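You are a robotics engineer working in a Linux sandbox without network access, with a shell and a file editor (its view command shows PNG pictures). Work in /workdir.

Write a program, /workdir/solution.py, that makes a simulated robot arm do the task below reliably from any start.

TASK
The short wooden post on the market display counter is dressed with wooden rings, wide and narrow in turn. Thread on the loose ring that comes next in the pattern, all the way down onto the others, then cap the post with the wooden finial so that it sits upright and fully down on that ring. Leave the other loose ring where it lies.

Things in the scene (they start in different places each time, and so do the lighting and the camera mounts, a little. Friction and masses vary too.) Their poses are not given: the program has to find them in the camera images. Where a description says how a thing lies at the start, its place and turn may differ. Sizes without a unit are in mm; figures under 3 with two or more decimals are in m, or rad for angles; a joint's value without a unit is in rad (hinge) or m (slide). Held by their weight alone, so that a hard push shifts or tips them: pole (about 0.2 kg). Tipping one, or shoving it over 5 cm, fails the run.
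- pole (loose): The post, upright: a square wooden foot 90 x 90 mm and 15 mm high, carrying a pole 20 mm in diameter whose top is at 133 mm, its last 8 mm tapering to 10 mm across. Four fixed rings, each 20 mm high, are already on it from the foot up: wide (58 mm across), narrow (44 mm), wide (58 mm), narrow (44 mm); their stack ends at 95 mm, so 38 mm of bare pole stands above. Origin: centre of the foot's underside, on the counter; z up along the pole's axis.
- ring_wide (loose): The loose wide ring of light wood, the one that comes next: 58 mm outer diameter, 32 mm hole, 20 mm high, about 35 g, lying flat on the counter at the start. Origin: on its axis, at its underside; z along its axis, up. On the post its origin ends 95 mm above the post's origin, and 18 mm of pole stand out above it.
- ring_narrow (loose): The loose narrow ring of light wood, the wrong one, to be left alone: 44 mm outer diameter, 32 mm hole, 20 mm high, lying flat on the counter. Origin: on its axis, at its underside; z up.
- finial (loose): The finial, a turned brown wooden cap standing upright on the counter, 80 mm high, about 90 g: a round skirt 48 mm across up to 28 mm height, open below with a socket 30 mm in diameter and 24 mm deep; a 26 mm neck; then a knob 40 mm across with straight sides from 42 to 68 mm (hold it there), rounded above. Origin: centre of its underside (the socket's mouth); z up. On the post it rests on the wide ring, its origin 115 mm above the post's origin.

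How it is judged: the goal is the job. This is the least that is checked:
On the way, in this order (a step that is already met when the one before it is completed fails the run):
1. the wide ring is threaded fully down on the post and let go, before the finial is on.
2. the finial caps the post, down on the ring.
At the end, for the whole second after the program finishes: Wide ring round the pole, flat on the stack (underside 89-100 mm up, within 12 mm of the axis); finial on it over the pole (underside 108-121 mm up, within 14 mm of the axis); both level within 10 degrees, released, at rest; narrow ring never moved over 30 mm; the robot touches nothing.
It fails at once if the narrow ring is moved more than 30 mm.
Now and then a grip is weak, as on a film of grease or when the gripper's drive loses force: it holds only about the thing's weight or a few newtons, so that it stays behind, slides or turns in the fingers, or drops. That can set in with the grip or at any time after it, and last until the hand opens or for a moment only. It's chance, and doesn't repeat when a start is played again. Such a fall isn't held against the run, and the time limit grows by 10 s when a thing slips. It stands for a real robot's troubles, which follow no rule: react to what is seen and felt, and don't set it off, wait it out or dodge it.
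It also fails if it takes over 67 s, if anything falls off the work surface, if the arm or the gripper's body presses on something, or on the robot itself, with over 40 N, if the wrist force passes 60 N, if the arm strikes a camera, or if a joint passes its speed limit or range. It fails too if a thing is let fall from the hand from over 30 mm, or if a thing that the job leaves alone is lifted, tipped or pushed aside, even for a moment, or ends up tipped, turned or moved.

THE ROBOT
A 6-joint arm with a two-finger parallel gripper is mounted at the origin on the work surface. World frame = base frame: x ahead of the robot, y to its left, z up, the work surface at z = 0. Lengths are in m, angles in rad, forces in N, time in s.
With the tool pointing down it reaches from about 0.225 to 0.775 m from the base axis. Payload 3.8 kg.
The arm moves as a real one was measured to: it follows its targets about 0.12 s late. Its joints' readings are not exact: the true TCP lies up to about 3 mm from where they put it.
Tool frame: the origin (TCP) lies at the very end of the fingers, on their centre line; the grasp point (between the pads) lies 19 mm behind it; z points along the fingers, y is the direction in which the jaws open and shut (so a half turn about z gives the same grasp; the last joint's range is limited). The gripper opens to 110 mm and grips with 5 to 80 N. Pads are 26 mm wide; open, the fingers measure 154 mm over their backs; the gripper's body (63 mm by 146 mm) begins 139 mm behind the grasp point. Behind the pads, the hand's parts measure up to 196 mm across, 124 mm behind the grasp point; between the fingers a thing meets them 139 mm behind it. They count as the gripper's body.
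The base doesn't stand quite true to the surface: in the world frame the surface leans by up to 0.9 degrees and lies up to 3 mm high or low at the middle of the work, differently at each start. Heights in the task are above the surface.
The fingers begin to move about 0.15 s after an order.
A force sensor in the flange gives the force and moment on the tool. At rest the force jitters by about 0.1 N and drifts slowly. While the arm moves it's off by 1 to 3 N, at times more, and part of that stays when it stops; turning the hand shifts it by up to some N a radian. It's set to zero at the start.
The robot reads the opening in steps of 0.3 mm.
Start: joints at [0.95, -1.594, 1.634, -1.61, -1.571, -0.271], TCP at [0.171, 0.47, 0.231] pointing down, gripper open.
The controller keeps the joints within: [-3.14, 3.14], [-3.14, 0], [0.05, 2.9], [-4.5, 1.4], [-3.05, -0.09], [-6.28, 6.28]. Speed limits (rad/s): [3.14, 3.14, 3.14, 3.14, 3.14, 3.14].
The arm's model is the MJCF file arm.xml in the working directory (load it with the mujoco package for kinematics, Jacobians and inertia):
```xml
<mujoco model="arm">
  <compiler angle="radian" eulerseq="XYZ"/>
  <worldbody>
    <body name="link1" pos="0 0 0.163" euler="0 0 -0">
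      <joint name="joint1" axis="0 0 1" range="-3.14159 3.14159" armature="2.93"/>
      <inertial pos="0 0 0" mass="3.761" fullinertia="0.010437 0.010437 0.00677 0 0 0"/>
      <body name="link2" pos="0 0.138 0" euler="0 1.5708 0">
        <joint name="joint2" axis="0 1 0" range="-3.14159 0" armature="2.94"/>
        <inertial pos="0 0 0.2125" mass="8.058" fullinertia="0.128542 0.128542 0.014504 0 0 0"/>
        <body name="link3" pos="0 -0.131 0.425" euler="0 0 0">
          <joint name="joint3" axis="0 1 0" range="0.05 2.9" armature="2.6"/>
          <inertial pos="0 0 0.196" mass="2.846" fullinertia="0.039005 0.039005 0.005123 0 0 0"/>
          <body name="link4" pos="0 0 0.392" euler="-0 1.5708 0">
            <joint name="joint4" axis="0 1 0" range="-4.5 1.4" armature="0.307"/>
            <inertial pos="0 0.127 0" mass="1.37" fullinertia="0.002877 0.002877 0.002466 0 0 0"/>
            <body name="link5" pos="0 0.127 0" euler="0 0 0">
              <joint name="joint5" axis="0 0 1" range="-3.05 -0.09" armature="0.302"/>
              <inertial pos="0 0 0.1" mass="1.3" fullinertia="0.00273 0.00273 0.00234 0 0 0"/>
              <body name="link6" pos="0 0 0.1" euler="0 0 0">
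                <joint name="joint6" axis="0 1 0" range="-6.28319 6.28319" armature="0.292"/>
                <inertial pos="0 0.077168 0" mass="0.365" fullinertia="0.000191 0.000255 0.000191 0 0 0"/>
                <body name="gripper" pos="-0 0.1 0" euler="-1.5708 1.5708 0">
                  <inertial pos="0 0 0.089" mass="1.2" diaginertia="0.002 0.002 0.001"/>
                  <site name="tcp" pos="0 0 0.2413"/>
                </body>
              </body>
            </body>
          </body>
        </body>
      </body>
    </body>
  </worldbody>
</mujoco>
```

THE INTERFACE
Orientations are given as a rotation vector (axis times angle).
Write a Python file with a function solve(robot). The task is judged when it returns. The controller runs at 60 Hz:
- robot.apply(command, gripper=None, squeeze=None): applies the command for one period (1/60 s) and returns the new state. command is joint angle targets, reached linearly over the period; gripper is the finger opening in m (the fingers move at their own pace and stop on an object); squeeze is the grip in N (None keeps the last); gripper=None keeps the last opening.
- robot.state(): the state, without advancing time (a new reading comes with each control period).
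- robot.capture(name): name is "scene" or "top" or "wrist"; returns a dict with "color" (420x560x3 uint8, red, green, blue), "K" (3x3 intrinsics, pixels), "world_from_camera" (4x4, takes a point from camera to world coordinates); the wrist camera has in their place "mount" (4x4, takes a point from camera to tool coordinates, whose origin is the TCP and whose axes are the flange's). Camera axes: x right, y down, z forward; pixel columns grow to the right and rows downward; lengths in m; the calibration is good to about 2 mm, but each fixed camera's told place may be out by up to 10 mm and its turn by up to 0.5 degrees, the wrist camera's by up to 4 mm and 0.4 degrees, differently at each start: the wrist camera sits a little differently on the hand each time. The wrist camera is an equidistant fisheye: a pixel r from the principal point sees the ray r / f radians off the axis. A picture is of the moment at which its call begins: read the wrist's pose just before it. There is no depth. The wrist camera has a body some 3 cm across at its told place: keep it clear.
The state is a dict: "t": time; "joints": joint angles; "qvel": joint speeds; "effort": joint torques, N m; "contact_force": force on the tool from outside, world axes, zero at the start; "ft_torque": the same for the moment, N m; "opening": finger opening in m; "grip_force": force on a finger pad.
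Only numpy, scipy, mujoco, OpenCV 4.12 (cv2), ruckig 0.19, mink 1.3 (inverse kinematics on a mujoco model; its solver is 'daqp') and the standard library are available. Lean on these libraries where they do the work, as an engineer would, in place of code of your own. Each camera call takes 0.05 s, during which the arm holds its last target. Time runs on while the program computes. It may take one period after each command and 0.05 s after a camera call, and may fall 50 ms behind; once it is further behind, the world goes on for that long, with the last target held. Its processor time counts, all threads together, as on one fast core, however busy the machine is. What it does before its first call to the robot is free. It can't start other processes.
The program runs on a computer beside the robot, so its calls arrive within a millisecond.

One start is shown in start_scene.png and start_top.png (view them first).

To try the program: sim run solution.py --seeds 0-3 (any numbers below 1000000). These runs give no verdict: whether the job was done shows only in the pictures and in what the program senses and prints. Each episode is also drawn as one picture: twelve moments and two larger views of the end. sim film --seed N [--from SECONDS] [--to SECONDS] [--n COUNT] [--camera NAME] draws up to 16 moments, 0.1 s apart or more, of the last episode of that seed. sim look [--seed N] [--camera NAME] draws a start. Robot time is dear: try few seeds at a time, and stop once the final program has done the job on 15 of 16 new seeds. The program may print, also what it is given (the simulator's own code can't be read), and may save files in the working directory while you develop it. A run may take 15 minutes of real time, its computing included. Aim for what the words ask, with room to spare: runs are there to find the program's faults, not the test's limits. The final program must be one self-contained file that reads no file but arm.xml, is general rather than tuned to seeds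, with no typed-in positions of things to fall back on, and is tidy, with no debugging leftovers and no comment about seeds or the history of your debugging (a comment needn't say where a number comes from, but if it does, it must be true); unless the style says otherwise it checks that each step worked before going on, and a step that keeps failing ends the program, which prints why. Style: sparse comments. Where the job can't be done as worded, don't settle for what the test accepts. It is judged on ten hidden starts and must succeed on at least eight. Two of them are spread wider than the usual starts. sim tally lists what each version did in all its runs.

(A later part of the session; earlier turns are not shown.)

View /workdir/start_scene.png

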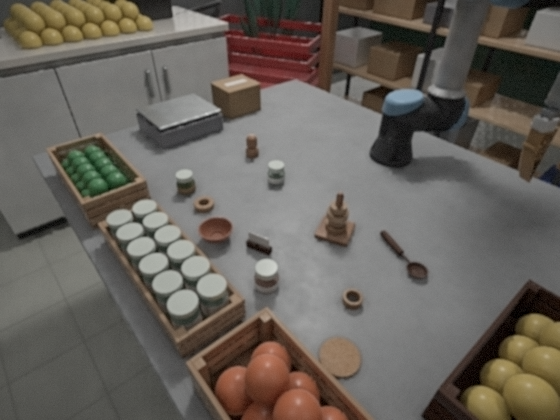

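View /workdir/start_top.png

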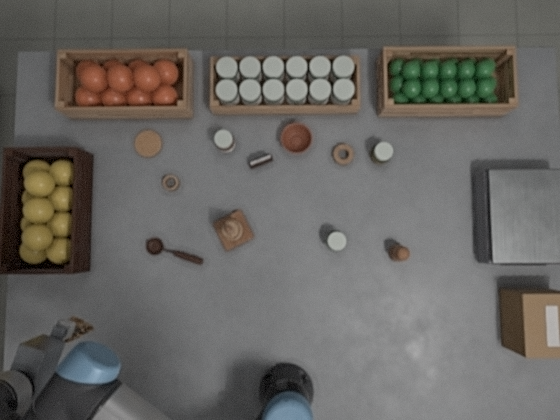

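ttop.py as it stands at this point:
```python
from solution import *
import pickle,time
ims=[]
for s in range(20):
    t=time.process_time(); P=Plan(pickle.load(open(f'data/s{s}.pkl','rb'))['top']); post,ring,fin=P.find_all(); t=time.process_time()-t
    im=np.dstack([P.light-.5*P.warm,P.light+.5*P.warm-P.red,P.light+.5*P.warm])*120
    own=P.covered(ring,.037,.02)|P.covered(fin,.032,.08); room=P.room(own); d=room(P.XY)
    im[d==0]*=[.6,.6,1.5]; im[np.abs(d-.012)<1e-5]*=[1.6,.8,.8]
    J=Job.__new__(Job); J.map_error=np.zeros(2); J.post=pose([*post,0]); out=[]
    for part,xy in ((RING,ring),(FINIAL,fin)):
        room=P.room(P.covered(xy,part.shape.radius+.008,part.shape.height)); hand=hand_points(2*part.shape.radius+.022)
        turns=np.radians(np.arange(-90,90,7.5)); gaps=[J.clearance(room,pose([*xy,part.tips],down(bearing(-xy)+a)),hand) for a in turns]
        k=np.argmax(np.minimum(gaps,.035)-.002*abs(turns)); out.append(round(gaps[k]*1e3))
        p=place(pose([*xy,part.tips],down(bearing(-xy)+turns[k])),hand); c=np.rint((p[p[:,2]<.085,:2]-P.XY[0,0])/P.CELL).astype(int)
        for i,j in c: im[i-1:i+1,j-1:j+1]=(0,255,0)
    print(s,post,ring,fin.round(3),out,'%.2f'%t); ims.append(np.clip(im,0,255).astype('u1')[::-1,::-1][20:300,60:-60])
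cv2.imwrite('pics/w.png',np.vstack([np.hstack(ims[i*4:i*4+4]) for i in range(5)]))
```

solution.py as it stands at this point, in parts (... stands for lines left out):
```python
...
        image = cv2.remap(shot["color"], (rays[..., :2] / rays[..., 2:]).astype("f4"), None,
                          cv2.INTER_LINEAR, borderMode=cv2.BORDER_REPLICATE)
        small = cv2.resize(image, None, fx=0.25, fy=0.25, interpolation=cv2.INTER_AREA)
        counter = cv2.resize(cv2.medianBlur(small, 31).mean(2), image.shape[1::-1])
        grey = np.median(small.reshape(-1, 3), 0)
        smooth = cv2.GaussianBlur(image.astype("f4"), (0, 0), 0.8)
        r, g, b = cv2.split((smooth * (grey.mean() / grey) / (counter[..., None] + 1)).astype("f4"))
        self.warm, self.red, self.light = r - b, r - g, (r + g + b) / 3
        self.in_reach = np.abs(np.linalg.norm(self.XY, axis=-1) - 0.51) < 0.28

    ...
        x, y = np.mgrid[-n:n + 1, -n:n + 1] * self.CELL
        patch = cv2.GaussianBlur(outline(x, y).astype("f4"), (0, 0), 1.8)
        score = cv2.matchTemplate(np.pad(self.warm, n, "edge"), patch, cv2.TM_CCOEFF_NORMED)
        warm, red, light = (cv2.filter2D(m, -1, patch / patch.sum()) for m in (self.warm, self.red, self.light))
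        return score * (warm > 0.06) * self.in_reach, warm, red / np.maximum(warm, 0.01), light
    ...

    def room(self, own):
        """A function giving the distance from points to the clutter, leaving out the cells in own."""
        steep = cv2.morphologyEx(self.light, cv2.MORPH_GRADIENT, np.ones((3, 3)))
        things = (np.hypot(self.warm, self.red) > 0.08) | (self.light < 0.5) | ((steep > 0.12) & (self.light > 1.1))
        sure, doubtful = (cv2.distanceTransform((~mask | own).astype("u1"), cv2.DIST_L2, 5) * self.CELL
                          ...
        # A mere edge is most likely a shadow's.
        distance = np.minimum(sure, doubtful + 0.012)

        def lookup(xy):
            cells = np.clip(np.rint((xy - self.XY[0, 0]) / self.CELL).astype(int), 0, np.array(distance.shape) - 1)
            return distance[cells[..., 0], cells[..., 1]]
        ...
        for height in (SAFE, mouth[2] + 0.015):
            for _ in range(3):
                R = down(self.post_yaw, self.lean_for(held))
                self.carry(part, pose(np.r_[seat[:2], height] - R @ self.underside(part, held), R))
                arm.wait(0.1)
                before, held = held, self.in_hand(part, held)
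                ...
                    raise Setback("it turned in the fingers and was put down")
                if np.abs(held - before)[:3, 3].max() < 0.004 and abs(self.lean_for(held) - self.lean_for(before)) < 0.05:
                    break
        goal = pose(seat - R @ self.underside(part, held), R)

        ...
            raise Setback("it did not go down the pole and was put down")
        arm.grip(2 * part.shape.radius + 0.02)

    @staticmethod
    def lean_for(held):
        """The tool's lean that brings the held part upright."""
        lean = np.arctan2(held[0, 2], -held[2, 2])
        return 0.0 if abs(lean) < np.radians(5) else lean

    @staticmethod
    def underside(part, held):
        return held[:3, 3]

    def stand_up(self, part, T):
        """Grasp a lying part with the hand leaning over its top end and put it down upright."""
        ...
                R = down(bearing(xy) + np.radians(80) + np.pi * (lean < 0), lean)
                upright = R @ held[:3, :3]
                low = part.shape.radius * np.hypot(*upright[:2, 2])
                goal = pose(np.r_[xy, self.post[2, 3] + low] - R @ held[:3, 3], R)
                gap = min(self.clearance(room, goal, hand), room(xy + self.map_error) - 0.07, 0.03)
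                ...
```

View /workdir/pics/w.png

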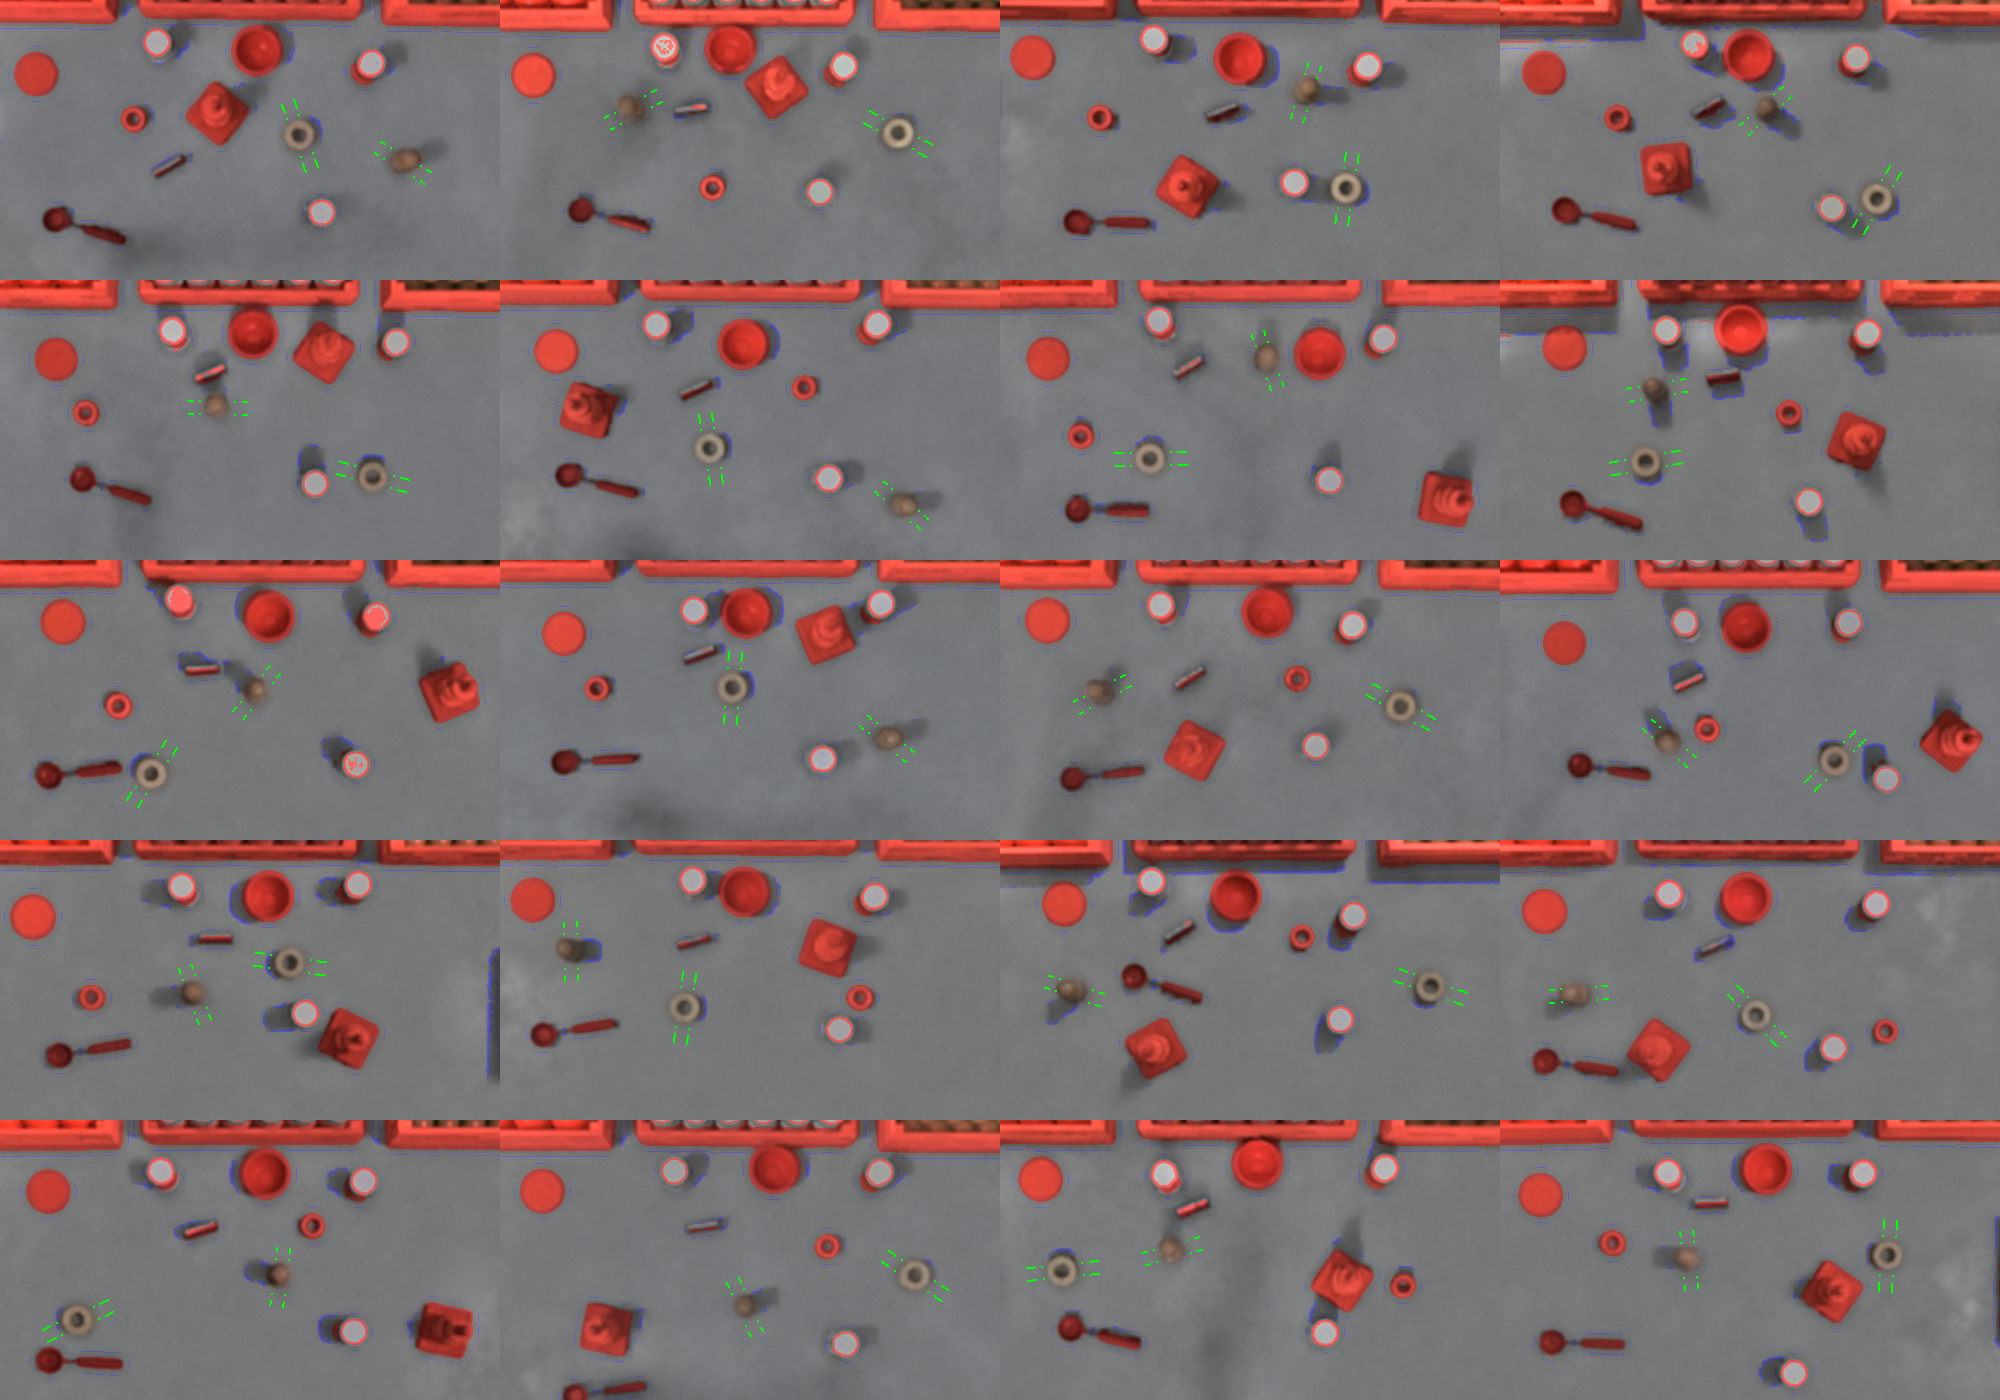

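```bash
cd /workdir; python - <<'E'
s=open('solution.py').read()
a=s.index("        steep = cv2.morph"); b=s.index("        def lookup")
s=s[:a]+'''        steep = cv2.morphologyEx(self.light, cv2.MORPH_GRADIENT, np.ones((3, 3))) > 0.12
        tinted = np.hypot(self.warm, self.red) > 0.05
        lids = (steep & (self.light > 1.12)).astype("u1")
        # A jar's glass hardly shows, so the ground under each bright lid is marked too.
        nadir = (self.eye[:2] - self.XY[0, 0]) / self.CELL
        jars = cv2.warpAffine(lids, cv2.getRotationMatrix2D(nadir[::-1], 0, 0.955), lids.shape[::-1])
        things = tinted | (self.light < 0.5) | (lids | jars > 0)
        sure, doubtful = (cv2.distanceTransform((~mask | own).astype("u1"), cv2.DIST_L2, 5) * self.CELL
                          for mask in (things, things | steep))
        # A mere edge is most likely a shadow's.
        distance = np.minimum(sure, doubtful / 2 + 0.025)

'''+s[b:]
a=s.index("        counter = cv2.resize"); b=s.index("        self.warm, self.red")
s=s[:a]+'''        counter = cv2.resize(cv2.medianBlur(small, 31).astype("f4"), image.shape[1::-1])
        # Near the crates the median is not the counter's colour, so its tint is limited.
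        grey = np.median(small.reshape(-1, 3), 0).astype("f4")
        plain = counter.mean(2, keepdims=True) * grey / grey.mean()
        counter = np.clip(counter, 0.98 * plain, 1.02 * plain)
        r, g, b = cv2.split(cv2.GaussianBlur(image.astype("f4"), (0, 0), 0.8) / (counter + 1))
'''+s[b:]
s=s.replace("self.underside(part, held)","held[:3, 3]").replace('''    @staticmethod
    def underside(part, held):
        return held[:3, 3]

''','')
open('solution.py','w').write(s)
E
sed -i 's/d-.012/d-.025/' ttop.py; python ttop.py
cat > harness.py <<'E'

_solve=solve; _refine=refine; _vinit=View.__init__; FITS=[]; CUR={}
def _vi(self,shot,tcp,opening): _vinit(self,shot,tcp,opening); self.shot=shot; self.t=CUR['t']
View.__init__=_vi
def refine(views,shape,start,*a,**k):
    import sys
    T,q=_refine(views,shape,start,*a,**k); f=sys._getframe(1)
    while f.f_code.co_name in('fit','<genexpr>','<listcomp>'): f=f.f_back
    FITS.append((f.f_code.co_name,views[-1].t,[(v.shot,v.tcp,v.opening) for v in views],[BARE_POST,RINGED_POST,RING.shape,FINIAL.shape].index(shape),T,q)); return T,q
_press=Arm.press; NOTES=[]
def _p(self,T,*a,**k):
    r=_press(self,T,*a,**k); NOTES.append((self.state['t'],'press %s z-goal %.1f'%(r,(self.tcp()-T)[2,3]*1e3))); return r
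Arm.press=_p
def solve(robot):
    import pickle
    trace=[]; tops=[]; CUR['t']=0; F={'n':0,'since':None,'was':False,'done':False}
    class R:
        def state(s): return robot.state()
        def capture(s,n):
            c=robot.capture(n)
            if n=='top': tops.append(c)
            return c
        def apply(s,q,**k):
            if FAULT and trace:
                st=trace[-1][1]; on=st['grip_force']>15
                if on and not F['was']: F['n']+=1; F['since']=st['t']
                F['was']=on
                if not F['done'] and F['n']==FAULT[0] and st['t']>F['since']+FAULT[1]:
                    F['done']=True; F['until']=st['t']+FAULT[2]; F['op']=st['opening']; k['gripper']=F['op']+.006; print('inject',st['t'])
                elif F.get('until') and st['t']>F['until']: F['until']=None; k.setdefault('gripper',F['op']-.013)
            st=robot.apply(q,**k); trace.append((np.array(q),st)); CUR['t']=st['t']; return st
    try: _solve(R())
    finally:
        k='%06d'%(abs(tops[0]['world_from_camera'][0,3])*1e6); print('KEY',k)
        pickle.dump((FITS,trace,NOTES,tops),open(f'data/k{k}.pkl','wb'))
E
cat > dev.sh <<'E'
#!/bin/bash
(cat solution.py; echo "FAULT=${2:-None}"; cat harness.py) > dev.py
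sim run dev.py --seeds $1 > dev.log; grep -v -e KEY -e printed: dev.log | sed 's/(forces smoothed.*limit)//'
python - <<'P'
import re,os
for s,k in re.findall(r'seed (\d+):.*?KEY (\d+)',open('dev.log').read(),re.S): os.rename(f'data/k{k}.pkl',f'data/d{s}.pkl')
P
E
chmod +x dev.sh
cat > rep.py <<'E'
from solution import *
import pickle,sys
np.set_printoptions(precision=1,suppress=True)
SH=[BARE_POST,RINGED_POST,RING.shape,FINIAL.shape]
def draw(vd,sh,T,k=1.5,h=70):
    v=View(*vd); _,px,_=v.contour(sh,T); c=np.clip(v.project(place(T,sh.middle)).astype(int),h,[560-h,420-h])
    im=cv2.resize(vd[0]['color'][c[1]-h:c[1]+h,c[0]-h:c[0]+h],None,fx=k,fy=k,interpolation=cv2.INTER_CUBIC)
    for p in np.round((px-c+h+.5)*k-.5).astype(int):
        if 0<=p.min() and p.max()<len(im): im[p[1],p[0]]=(0,255,0)
    return im
rows=[]
for s in sys.argv[1:]:
    fits,tr,notes,tops=pickle.load(open(f'data/d{s}.pkl','rb')); print('seed',s); L=list(notes); best={}
    for n,t,vs,i,T,q in fits:
        L.append((t,f'{n} {i} {T[:3,3]*1e3} axis {np.degrees(T[:2,2])} q {q:.2f}'))
        if (t,i) not in best or q>best[t,i][-1]: best[t,i]=(vs[-1],SH[i],T,q)
    for t,x in sorted(L,key=lambda a:a[0]): print('  %.1f %s'%(t,x))
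    ims=[cv2.putText(draw(*b[:3]),f'{s} {t:.1f} {b[3]:.2f}',(2,12),0,.45,(255,255,0)) for (t,i),b in best.items()]
    while len(ims)%10: ims.append(ims[0]*0)
    rows+=[np.hstack(ims[i:i+10]) for i in range(0,len(ims),10)]
cv2.imwrite('pics/r.png',np.vstack(rows)[...,::-1])
E
./dev.sh 3,4,9,11; python rep.py 3 4 9 11
```

View /workdir/pics/w.png

View /workdir/pics/r.png

```text
0 [0.59  0.064] [ 0.548 -0.1  ] [ 0.495 -0.305] [31, 80] 0.36
1 [ 0.642 -0.056] [ 0.552 -0.296] [0.6   0.235] [39, 38] 0.35
2 [0.446 0.124] [ 0.442 -0.194] [ 0.635 -0.112] [30, 28] 0.34
3 [0.482 0.166] [ 0.42  -0.254] [ 0.598 -0.032] [28, 28] 0.34
4 [ 0.672 -0.15 ] [ 0.426 -0.246] [0.563 0.065] [26, 26] 0.34
5 [0.558 0.324] [0.482 0.08 ] [ 0.369 -0.304] [34, 39] 0.34
6 [ 0.378 -0.392] [0.462 0.198] [ 0.657 -0.033] [33, 36] 0.34
7 [ 0.496 -0.214] [0.454 0.208] [0.6   0.186] [34, 33] 0.34
8 [ 0.554 -0.4  ] [0.392 0.196] [ 0.555 -0.013] [21, 33] 0.35
9 [ 0.668 -0.152] [0.564 0.034] [ 0.462 -0.274] [25, 36] 0.35
10 [0.436 0.11 ] [ 0.526 -0.302] [0.551 0.295] [41, 37] 0.34
11 [ 0.454 -0.404] [ 0.418 -0.17 ] [0.453 0.161] [26, 28] 0.35
12 [ 0.422 -0.198] [ 0.572 -0.08 ] [0.512 0.11 ] [25, 33] 0.35
13 [ 0.602 -0.156] [0.484 0.13 ] [0.597 0.359] [35, 31] 0.35
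14 [0.402 0.186] [ 0.526 -0.362] [0.518 0.351] [35, 35] 0.36
15 [0.398 0.182] [ 0.468 -0.014] [0.511 0.342] [32, 36] 0.35
16 [ 0.398 -0.39 ] [0.418 0.344] [ 0.506 -0.06 ] [25, 32] 0.35
17 [0.4   0.288] [ 0.508 -0.33 ] [0.445 0.008] [39, 33] 0.36
18 [ 0.496 -0.186] [0.516 0.374] [0.557 0.155] [33, 42] 0.35
19 [ 0.476 -0.166] [ 0.548 -0.276] [0.54  0.121] [35, 36] 0.36
seed 3: ran (33.35 s, 0.5 s of it while the program computed)
  peaks : {'wrist_N': 8.49, 'joint_speed': 0.55}
    19.1 s, wide ring: on the post
    31.9 s, finial: on the post
seed 4: ran (33.99 s, 0.42 s of it while the program computed)
  peaks : {'wrist_N': 10.33, 'joint_speed': 0.35}
    19.4 s, wide ring: on the post
    32.6 s, finial: on the post
seed 9: ran (33.44 s, 0.42 s of it while the program computed)
  peaks : {'wrist_N': 8.35, 'joint_speed': 0.34}
    18.8 s, wide ring: on the post
    32.1 s, finial: on the post
seed 11: ran (35.4 s, 0.45 s of it while the program computed)
  peaks : {'wrist_N': 9.19, 'joint_speed': 0.68}
    19.4 s, wide ring: on the post
    34.0 s, finial: on the post
seed 3 drawn, picture: /workdir/pics/film_32_3.png
seed 4 drawn, picture: /workdir/pics/film_32_4.png
seed 9 drawn, picture: /workdir/pics/film_32_9.png
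seed 11 drawn, picture: /workdir/pics/film_32_11.png
4 run
seed 3
  3.2 measure_post 0 [479.4 171.9  -2.7] axis [-0.3 -0.5] q 0.70
  6.1 measure_part 2 [ 420.2 -244.6   -4.3] axis [0. 0.] q 0.93
  8.3 press False z-goal 0.2
  9.7 press True z-goal 7.7
  10.2 grasp 2 [-1.1 -1.4 -0.3] axis [-0.  0.] q 0.88
  12.8 in_hand 2 [-1.1 -1.4  0.9] axis [-0.  0.] q 0.72
  12.8 best_fit 2 [-0.7 -1.4  0.6] axis [-2.1  0. ] q 0.77
  12.8 best_fit 2 [ 2.6 -1.4 -2.7] axis [-21.   0.] q 0.49
  13.3 in_hand 2 [-1.1 -1.4  0.8] axis [-0.  0.] q 0.76
  13.3 best_fit 2 [-0.8 -1.4  0.5] axis [-1.6  0. ] q 0.78
  13.3 best_fit 2 [ 2.9 -1.4 -3.5] axis [-23.1   0. ] q 0.52
  15.0 press False z-goal 0.1
  16.0 press True z-goal 14.2
  19.1 is_seated 2 [478.7 171.5  93.7] axis [ 0.  -1.5] q 0.79
  19.1 measure_post 1 [479.3 171.8  -3.5] axis [-0.2 -0.4] q 0.75
  21.6 measure_part 3 [597.3 -28.8  -8.3] axis [0. 0.] q 0.70
  21.6 measure_part 3 [597.4 -28.7  -5.9] axis [0. 0.] q 0.69
  23.5 press False z-goal 0.1
  23.8 grasp 3 [ 0.3 -1.6 39. ] axis [0. 0.] q 0.73
  25.9 in_hand 3 [ 0.3 -1.6 37.6] axis [0. 0.] q 0.61
  25.9 best_fit 3 [ 0.5 -1.6 37.6] axis [-0.2  0. ] q 0.64
  25.9 best_fit 3 [26.6 -1.6 33.4] axis [-27.4   0. ] q 0.61
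  26.5 in_hand 3 [ 0.3 -1.6 37.6] axis [0. 0.] q 0.65
  26.5 best_fit 3 [26.3 -1.6 33. ] axis [-27.1   0. ] q 0.63
  26.5 best_fit 3 [19.5 -1.6 31.9] axis [-20.   0.] q 0.66
  27.7 press False z-goal 0.1
  28.8 press True z-goal 12.1
  31.9 is_seated 3 [482.6 176.7 101.8] axis [-1.5 -3.3] q 0.65
seed 4
  4.0 measure_post 0 [ 681.1 -152.9   -5.6] axis [ 0.4 -0.2] q 0.74
  6.7 measure_part 2 [ 430.3 -250.3   -0. ] axis [0. 0.] q 0.94
  8.9 press False z-goal 0.2
  9.9 press True z-goal 12.7
  10.5 grasp 2 [-0.4 -1.6  4.7] axis [-0. -0.] q 0.85
  12.6 in_hand 2 [-0.4 -1.6  4.8] axis [-0. -0.] q 0.65
  12.6 best_fit 2 [-0.1 -1.6  5.1] axis [-1.8 -0. ] q 0.66
  12.6 best_fit 2 [ 1.1 -1.6  8.2] axis [-9. -0.] q 0.78
  13.3 in_hand 2 [ 0.8 -1.6  7.1] axis [-9. -0.] q 0.72
  13.3 best_fit 2 [ 0.8 -1.6  7.5] axis [-7.6 -0. ] q 0.75
  13.3 best_fit 2 [ 0.5 -1.6  7.3] axis [-2.1 -0. ] q 0.74
  13.9 in_hand 2 [-0.1 -1.6  4.9] axis [-9. -0.] q 0.74
  13.9 best_fit 2 [ 0.1 -1.6  7. ] axis [-0.6 -0. ] q 0.74
  13.9 best_fit 2 [-0.1 -1.6  6.1] axis [-6.4 -0. ] q 0.74
  15.6 press False z-goal 0.0
  16.3 press True z-goal 19.1
  19.4 is_seated 2 [ 679.1 -152.7   91.8] axis [ 4.3 -1.7] q 0.75
  19.4 measure_post 1 [ 681.2 -152.8   -3.1] axis [ 0.6 -0.3] q 0.80
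  21.9 measure_part 3 [568.3  62.9 -13.1] axis [0. 0.] q 0.69
  21.9 measure_part 3 [568.8  62.7  -8.1] axis [0. 0.] q 0.65
  23.9 press False z-goal 0.2
  24.2 grasp 3 [-0.7 -1.4 39. ] axis [0. 0.] q 0.65
  26.3 in_hand 3 [-0.7 -1.4 39.5] axis [0. 0.] q 0.72
  26.3 best_fit 3 [ 0.8 -1.4 39.9] axis [-1.6  0. ] q 0.81
  26.3 best_fit 3 [ 7.8 -1.4 48.1] axis [-8.9  0. ] q 0.58
  26.9 in_hand 3 [-0.7 -1.4 39.3] axis [0. 0.] q 0.73
  26.9 best_fit 3 [ 1.4 -1.4 39.7] axis [-2.2  0. ] q 0.80
  26.9 best_fit 3 [ 7.6 -1.4 47.6] axis [-8.7  0. ] q 0.60
  28.1 press False z-goal 0.0
  29.5 press True z-goal 8.2
  32.6 is_seated 3 [ 682.7 -153.8  111.5] axis [1.5 0.4] q 0.77
seed 9
  4.0 measure_post 0 [ 661.4 -160.1   -5.5] axis [0.  0.4] q 0.69
  6.6 measure_part 2 [554.3  26.   -0.9] axis [0. 0.] q 0.95
  8.8 press False z-goal 0.2
  10.1 press True z-goal 8.0
  10.7 grasp 2 [ 0.5 -3.2 -0.1] axis [-0. -0.] q 0.83
  12.7 in_hand 2 [ 0.5 -3.2 -0.3] axis [-0. -0.] q 0.66
  12.7 best_fit 2 [ 0.8 -3.2 -0.2] axis [-1.9 -0. ] q 0.70
  12.7 best_fit 2 [ 5.1 -3.2 -2.9] axis [-26.5  -0. ] q 0.56
  13.3 in_hand 2 [ 0.5 -3.2 -0. ] axis [-0. -0.] q 0.73
  13.3 best_fit 2 [ 0.8 -3.2 -0.1] axis [-1.9 -0. ] q 0.74
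  13.3 best_fit 2 [ 0.8 -3.2 -0. ] axis [-1.9 -0. ] q 0.74
  15.0 press False z-goal 0.1
  15.7 press True z-goal 18.3
  18.8 is_seated 2 [ 661.1 -159.6   92.3] axis [1.4 0.2] q 0.71
  18.8 measure_post 1 [ 661.4 -160.1   -3.4] axis [0.5 0.2] q 0.76
  21.3 measure_part 3 [ 452.8 -282.3   -9.3] axis [0. 0.] q 0.68
  21.3 measure_part 3 [ 453.3 -282.6   -6.3] axis [0. 0.] q 0.65
  23.3 press False z-goal 0.2
  23.6 grasp 3 [ 1.3 -3.1 39. ] axis [0. 0.] q 0.68
  25.8 in_hand 3 [ 1.3 -3.1 39.4] axis [0. 0.] q 0.74
  25.8 best_fit 3 [ 2.1 -3.1 39.6] axis [-0.9  0. ] q 0.77
  25.8 best_fit 3 [20.1 -3.1 40.9] axis [-19.6   0. ] q 0.65
  26.3 in_hand 3 [ 1.3 -3.1 39.2] axis [0. 0.] q 0.65
  26.3 best_fit 3 [ 2.7 -3.1 39.6] axis [-1.5  0. ] q 0.78
  26.3 best_fit 3 [20.2 -3.1 40.4] axis [-19.7   0. ] q 0.63
  27.5 press False z-goal 0.0
  28.9 press True z-goal 7.9
  32.1 is_seated 3 [ 662.8 -161.2  112.4] axis [3.  0.4] q 0.78
seed 11
  4.3 measure_post 0 [ 461.7 -406.5   -5. ] axis [-0.2  0.3] q 0.73
  7.0 measure_part 2 [ 427.6 -176.3   -4.5] axis [0. 0.] q 0.89
  9.2 press False z-goal 0.2
  10.4 press True z-goal 10.5
  10.9 grasp 2 [-0.6 -2.7  2.5] axis [-0. -0.] q 0.83
  13.1 in_hand 2 [-0.6 -2.7  2.7] axis [-0. -0.] q 0.66
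  13.1 best_fit 2 [-0.3 -2.7  2.7] axis [-1.6 -0. ] q 0.74
  13.1 best_fit 2 [ 3.9 -2.7 -0.5] axis [-25.9  -0. ] q 0.60
  13.7 in_hand 2 [-0.6 -2.7  3. ] axis [-0. -0.] q 0.74
  13.7 best_fit 2 [-0.3 -2.7  2.9] axis [-1.5 -0. ] q 0.78
  13.7 best_fit 2 [-0.3 -2.7  2.9] axis [-1.7 -0. ] q 0.76
  15.4 press False z-goal 0.1
  16.3 press True z-goal 15.2
  19.4 is_seated 2 [ 460.5 -406.7   91.2] axis [-0.2  0.4] q 0.85
  19.4 measure_post 1 [ 461.9 -406.4   -3.7] axis [-0.2  0.1] q 0.82
  22.9 measure_part 3 [457.9 162.3 -10.3] axis [0. 0.] q 0.55
  22.9 measure_part 3 [458.5 162.3  -7. ] axis [0. 0.] q 0.56
  24.8 press False z-goal 0.2
  25.1 grasp 3 [-0.9 -2.9 39. ] axis [-0.  0.] q 0.69
  28.1 in_hand 3 [-0.9 -2.9 40.8] axis [-0.  0.] q 0.67
  28.1 best_fit 3 [-0.2 -2.9 41.1] axis [-0.8  0. ] q 0.68
  28.1 best_fit 3 [-52.   -2.9  11.7] axis [53.2  0. ] q 0.50
  28.6 in_hand 3 [-0.9 -2.9 40.1] axis [-0.  0.] q 0.61
  28.6 best_fit 3 [-54.   -2.9   5.5] axis [55.3  0. ] q 0.57
  28.6 best_fit 3 [ 1.  -2.9 41.3] axis [-2.  0.] q 0.68
  29.8 press False z-goal 0.0
  30.9 press True z-goal 12.4
  34.0 is_seated 3 [ 463.9 -406.9  106.3] axis [-2.3  0.8] q 0.64
```

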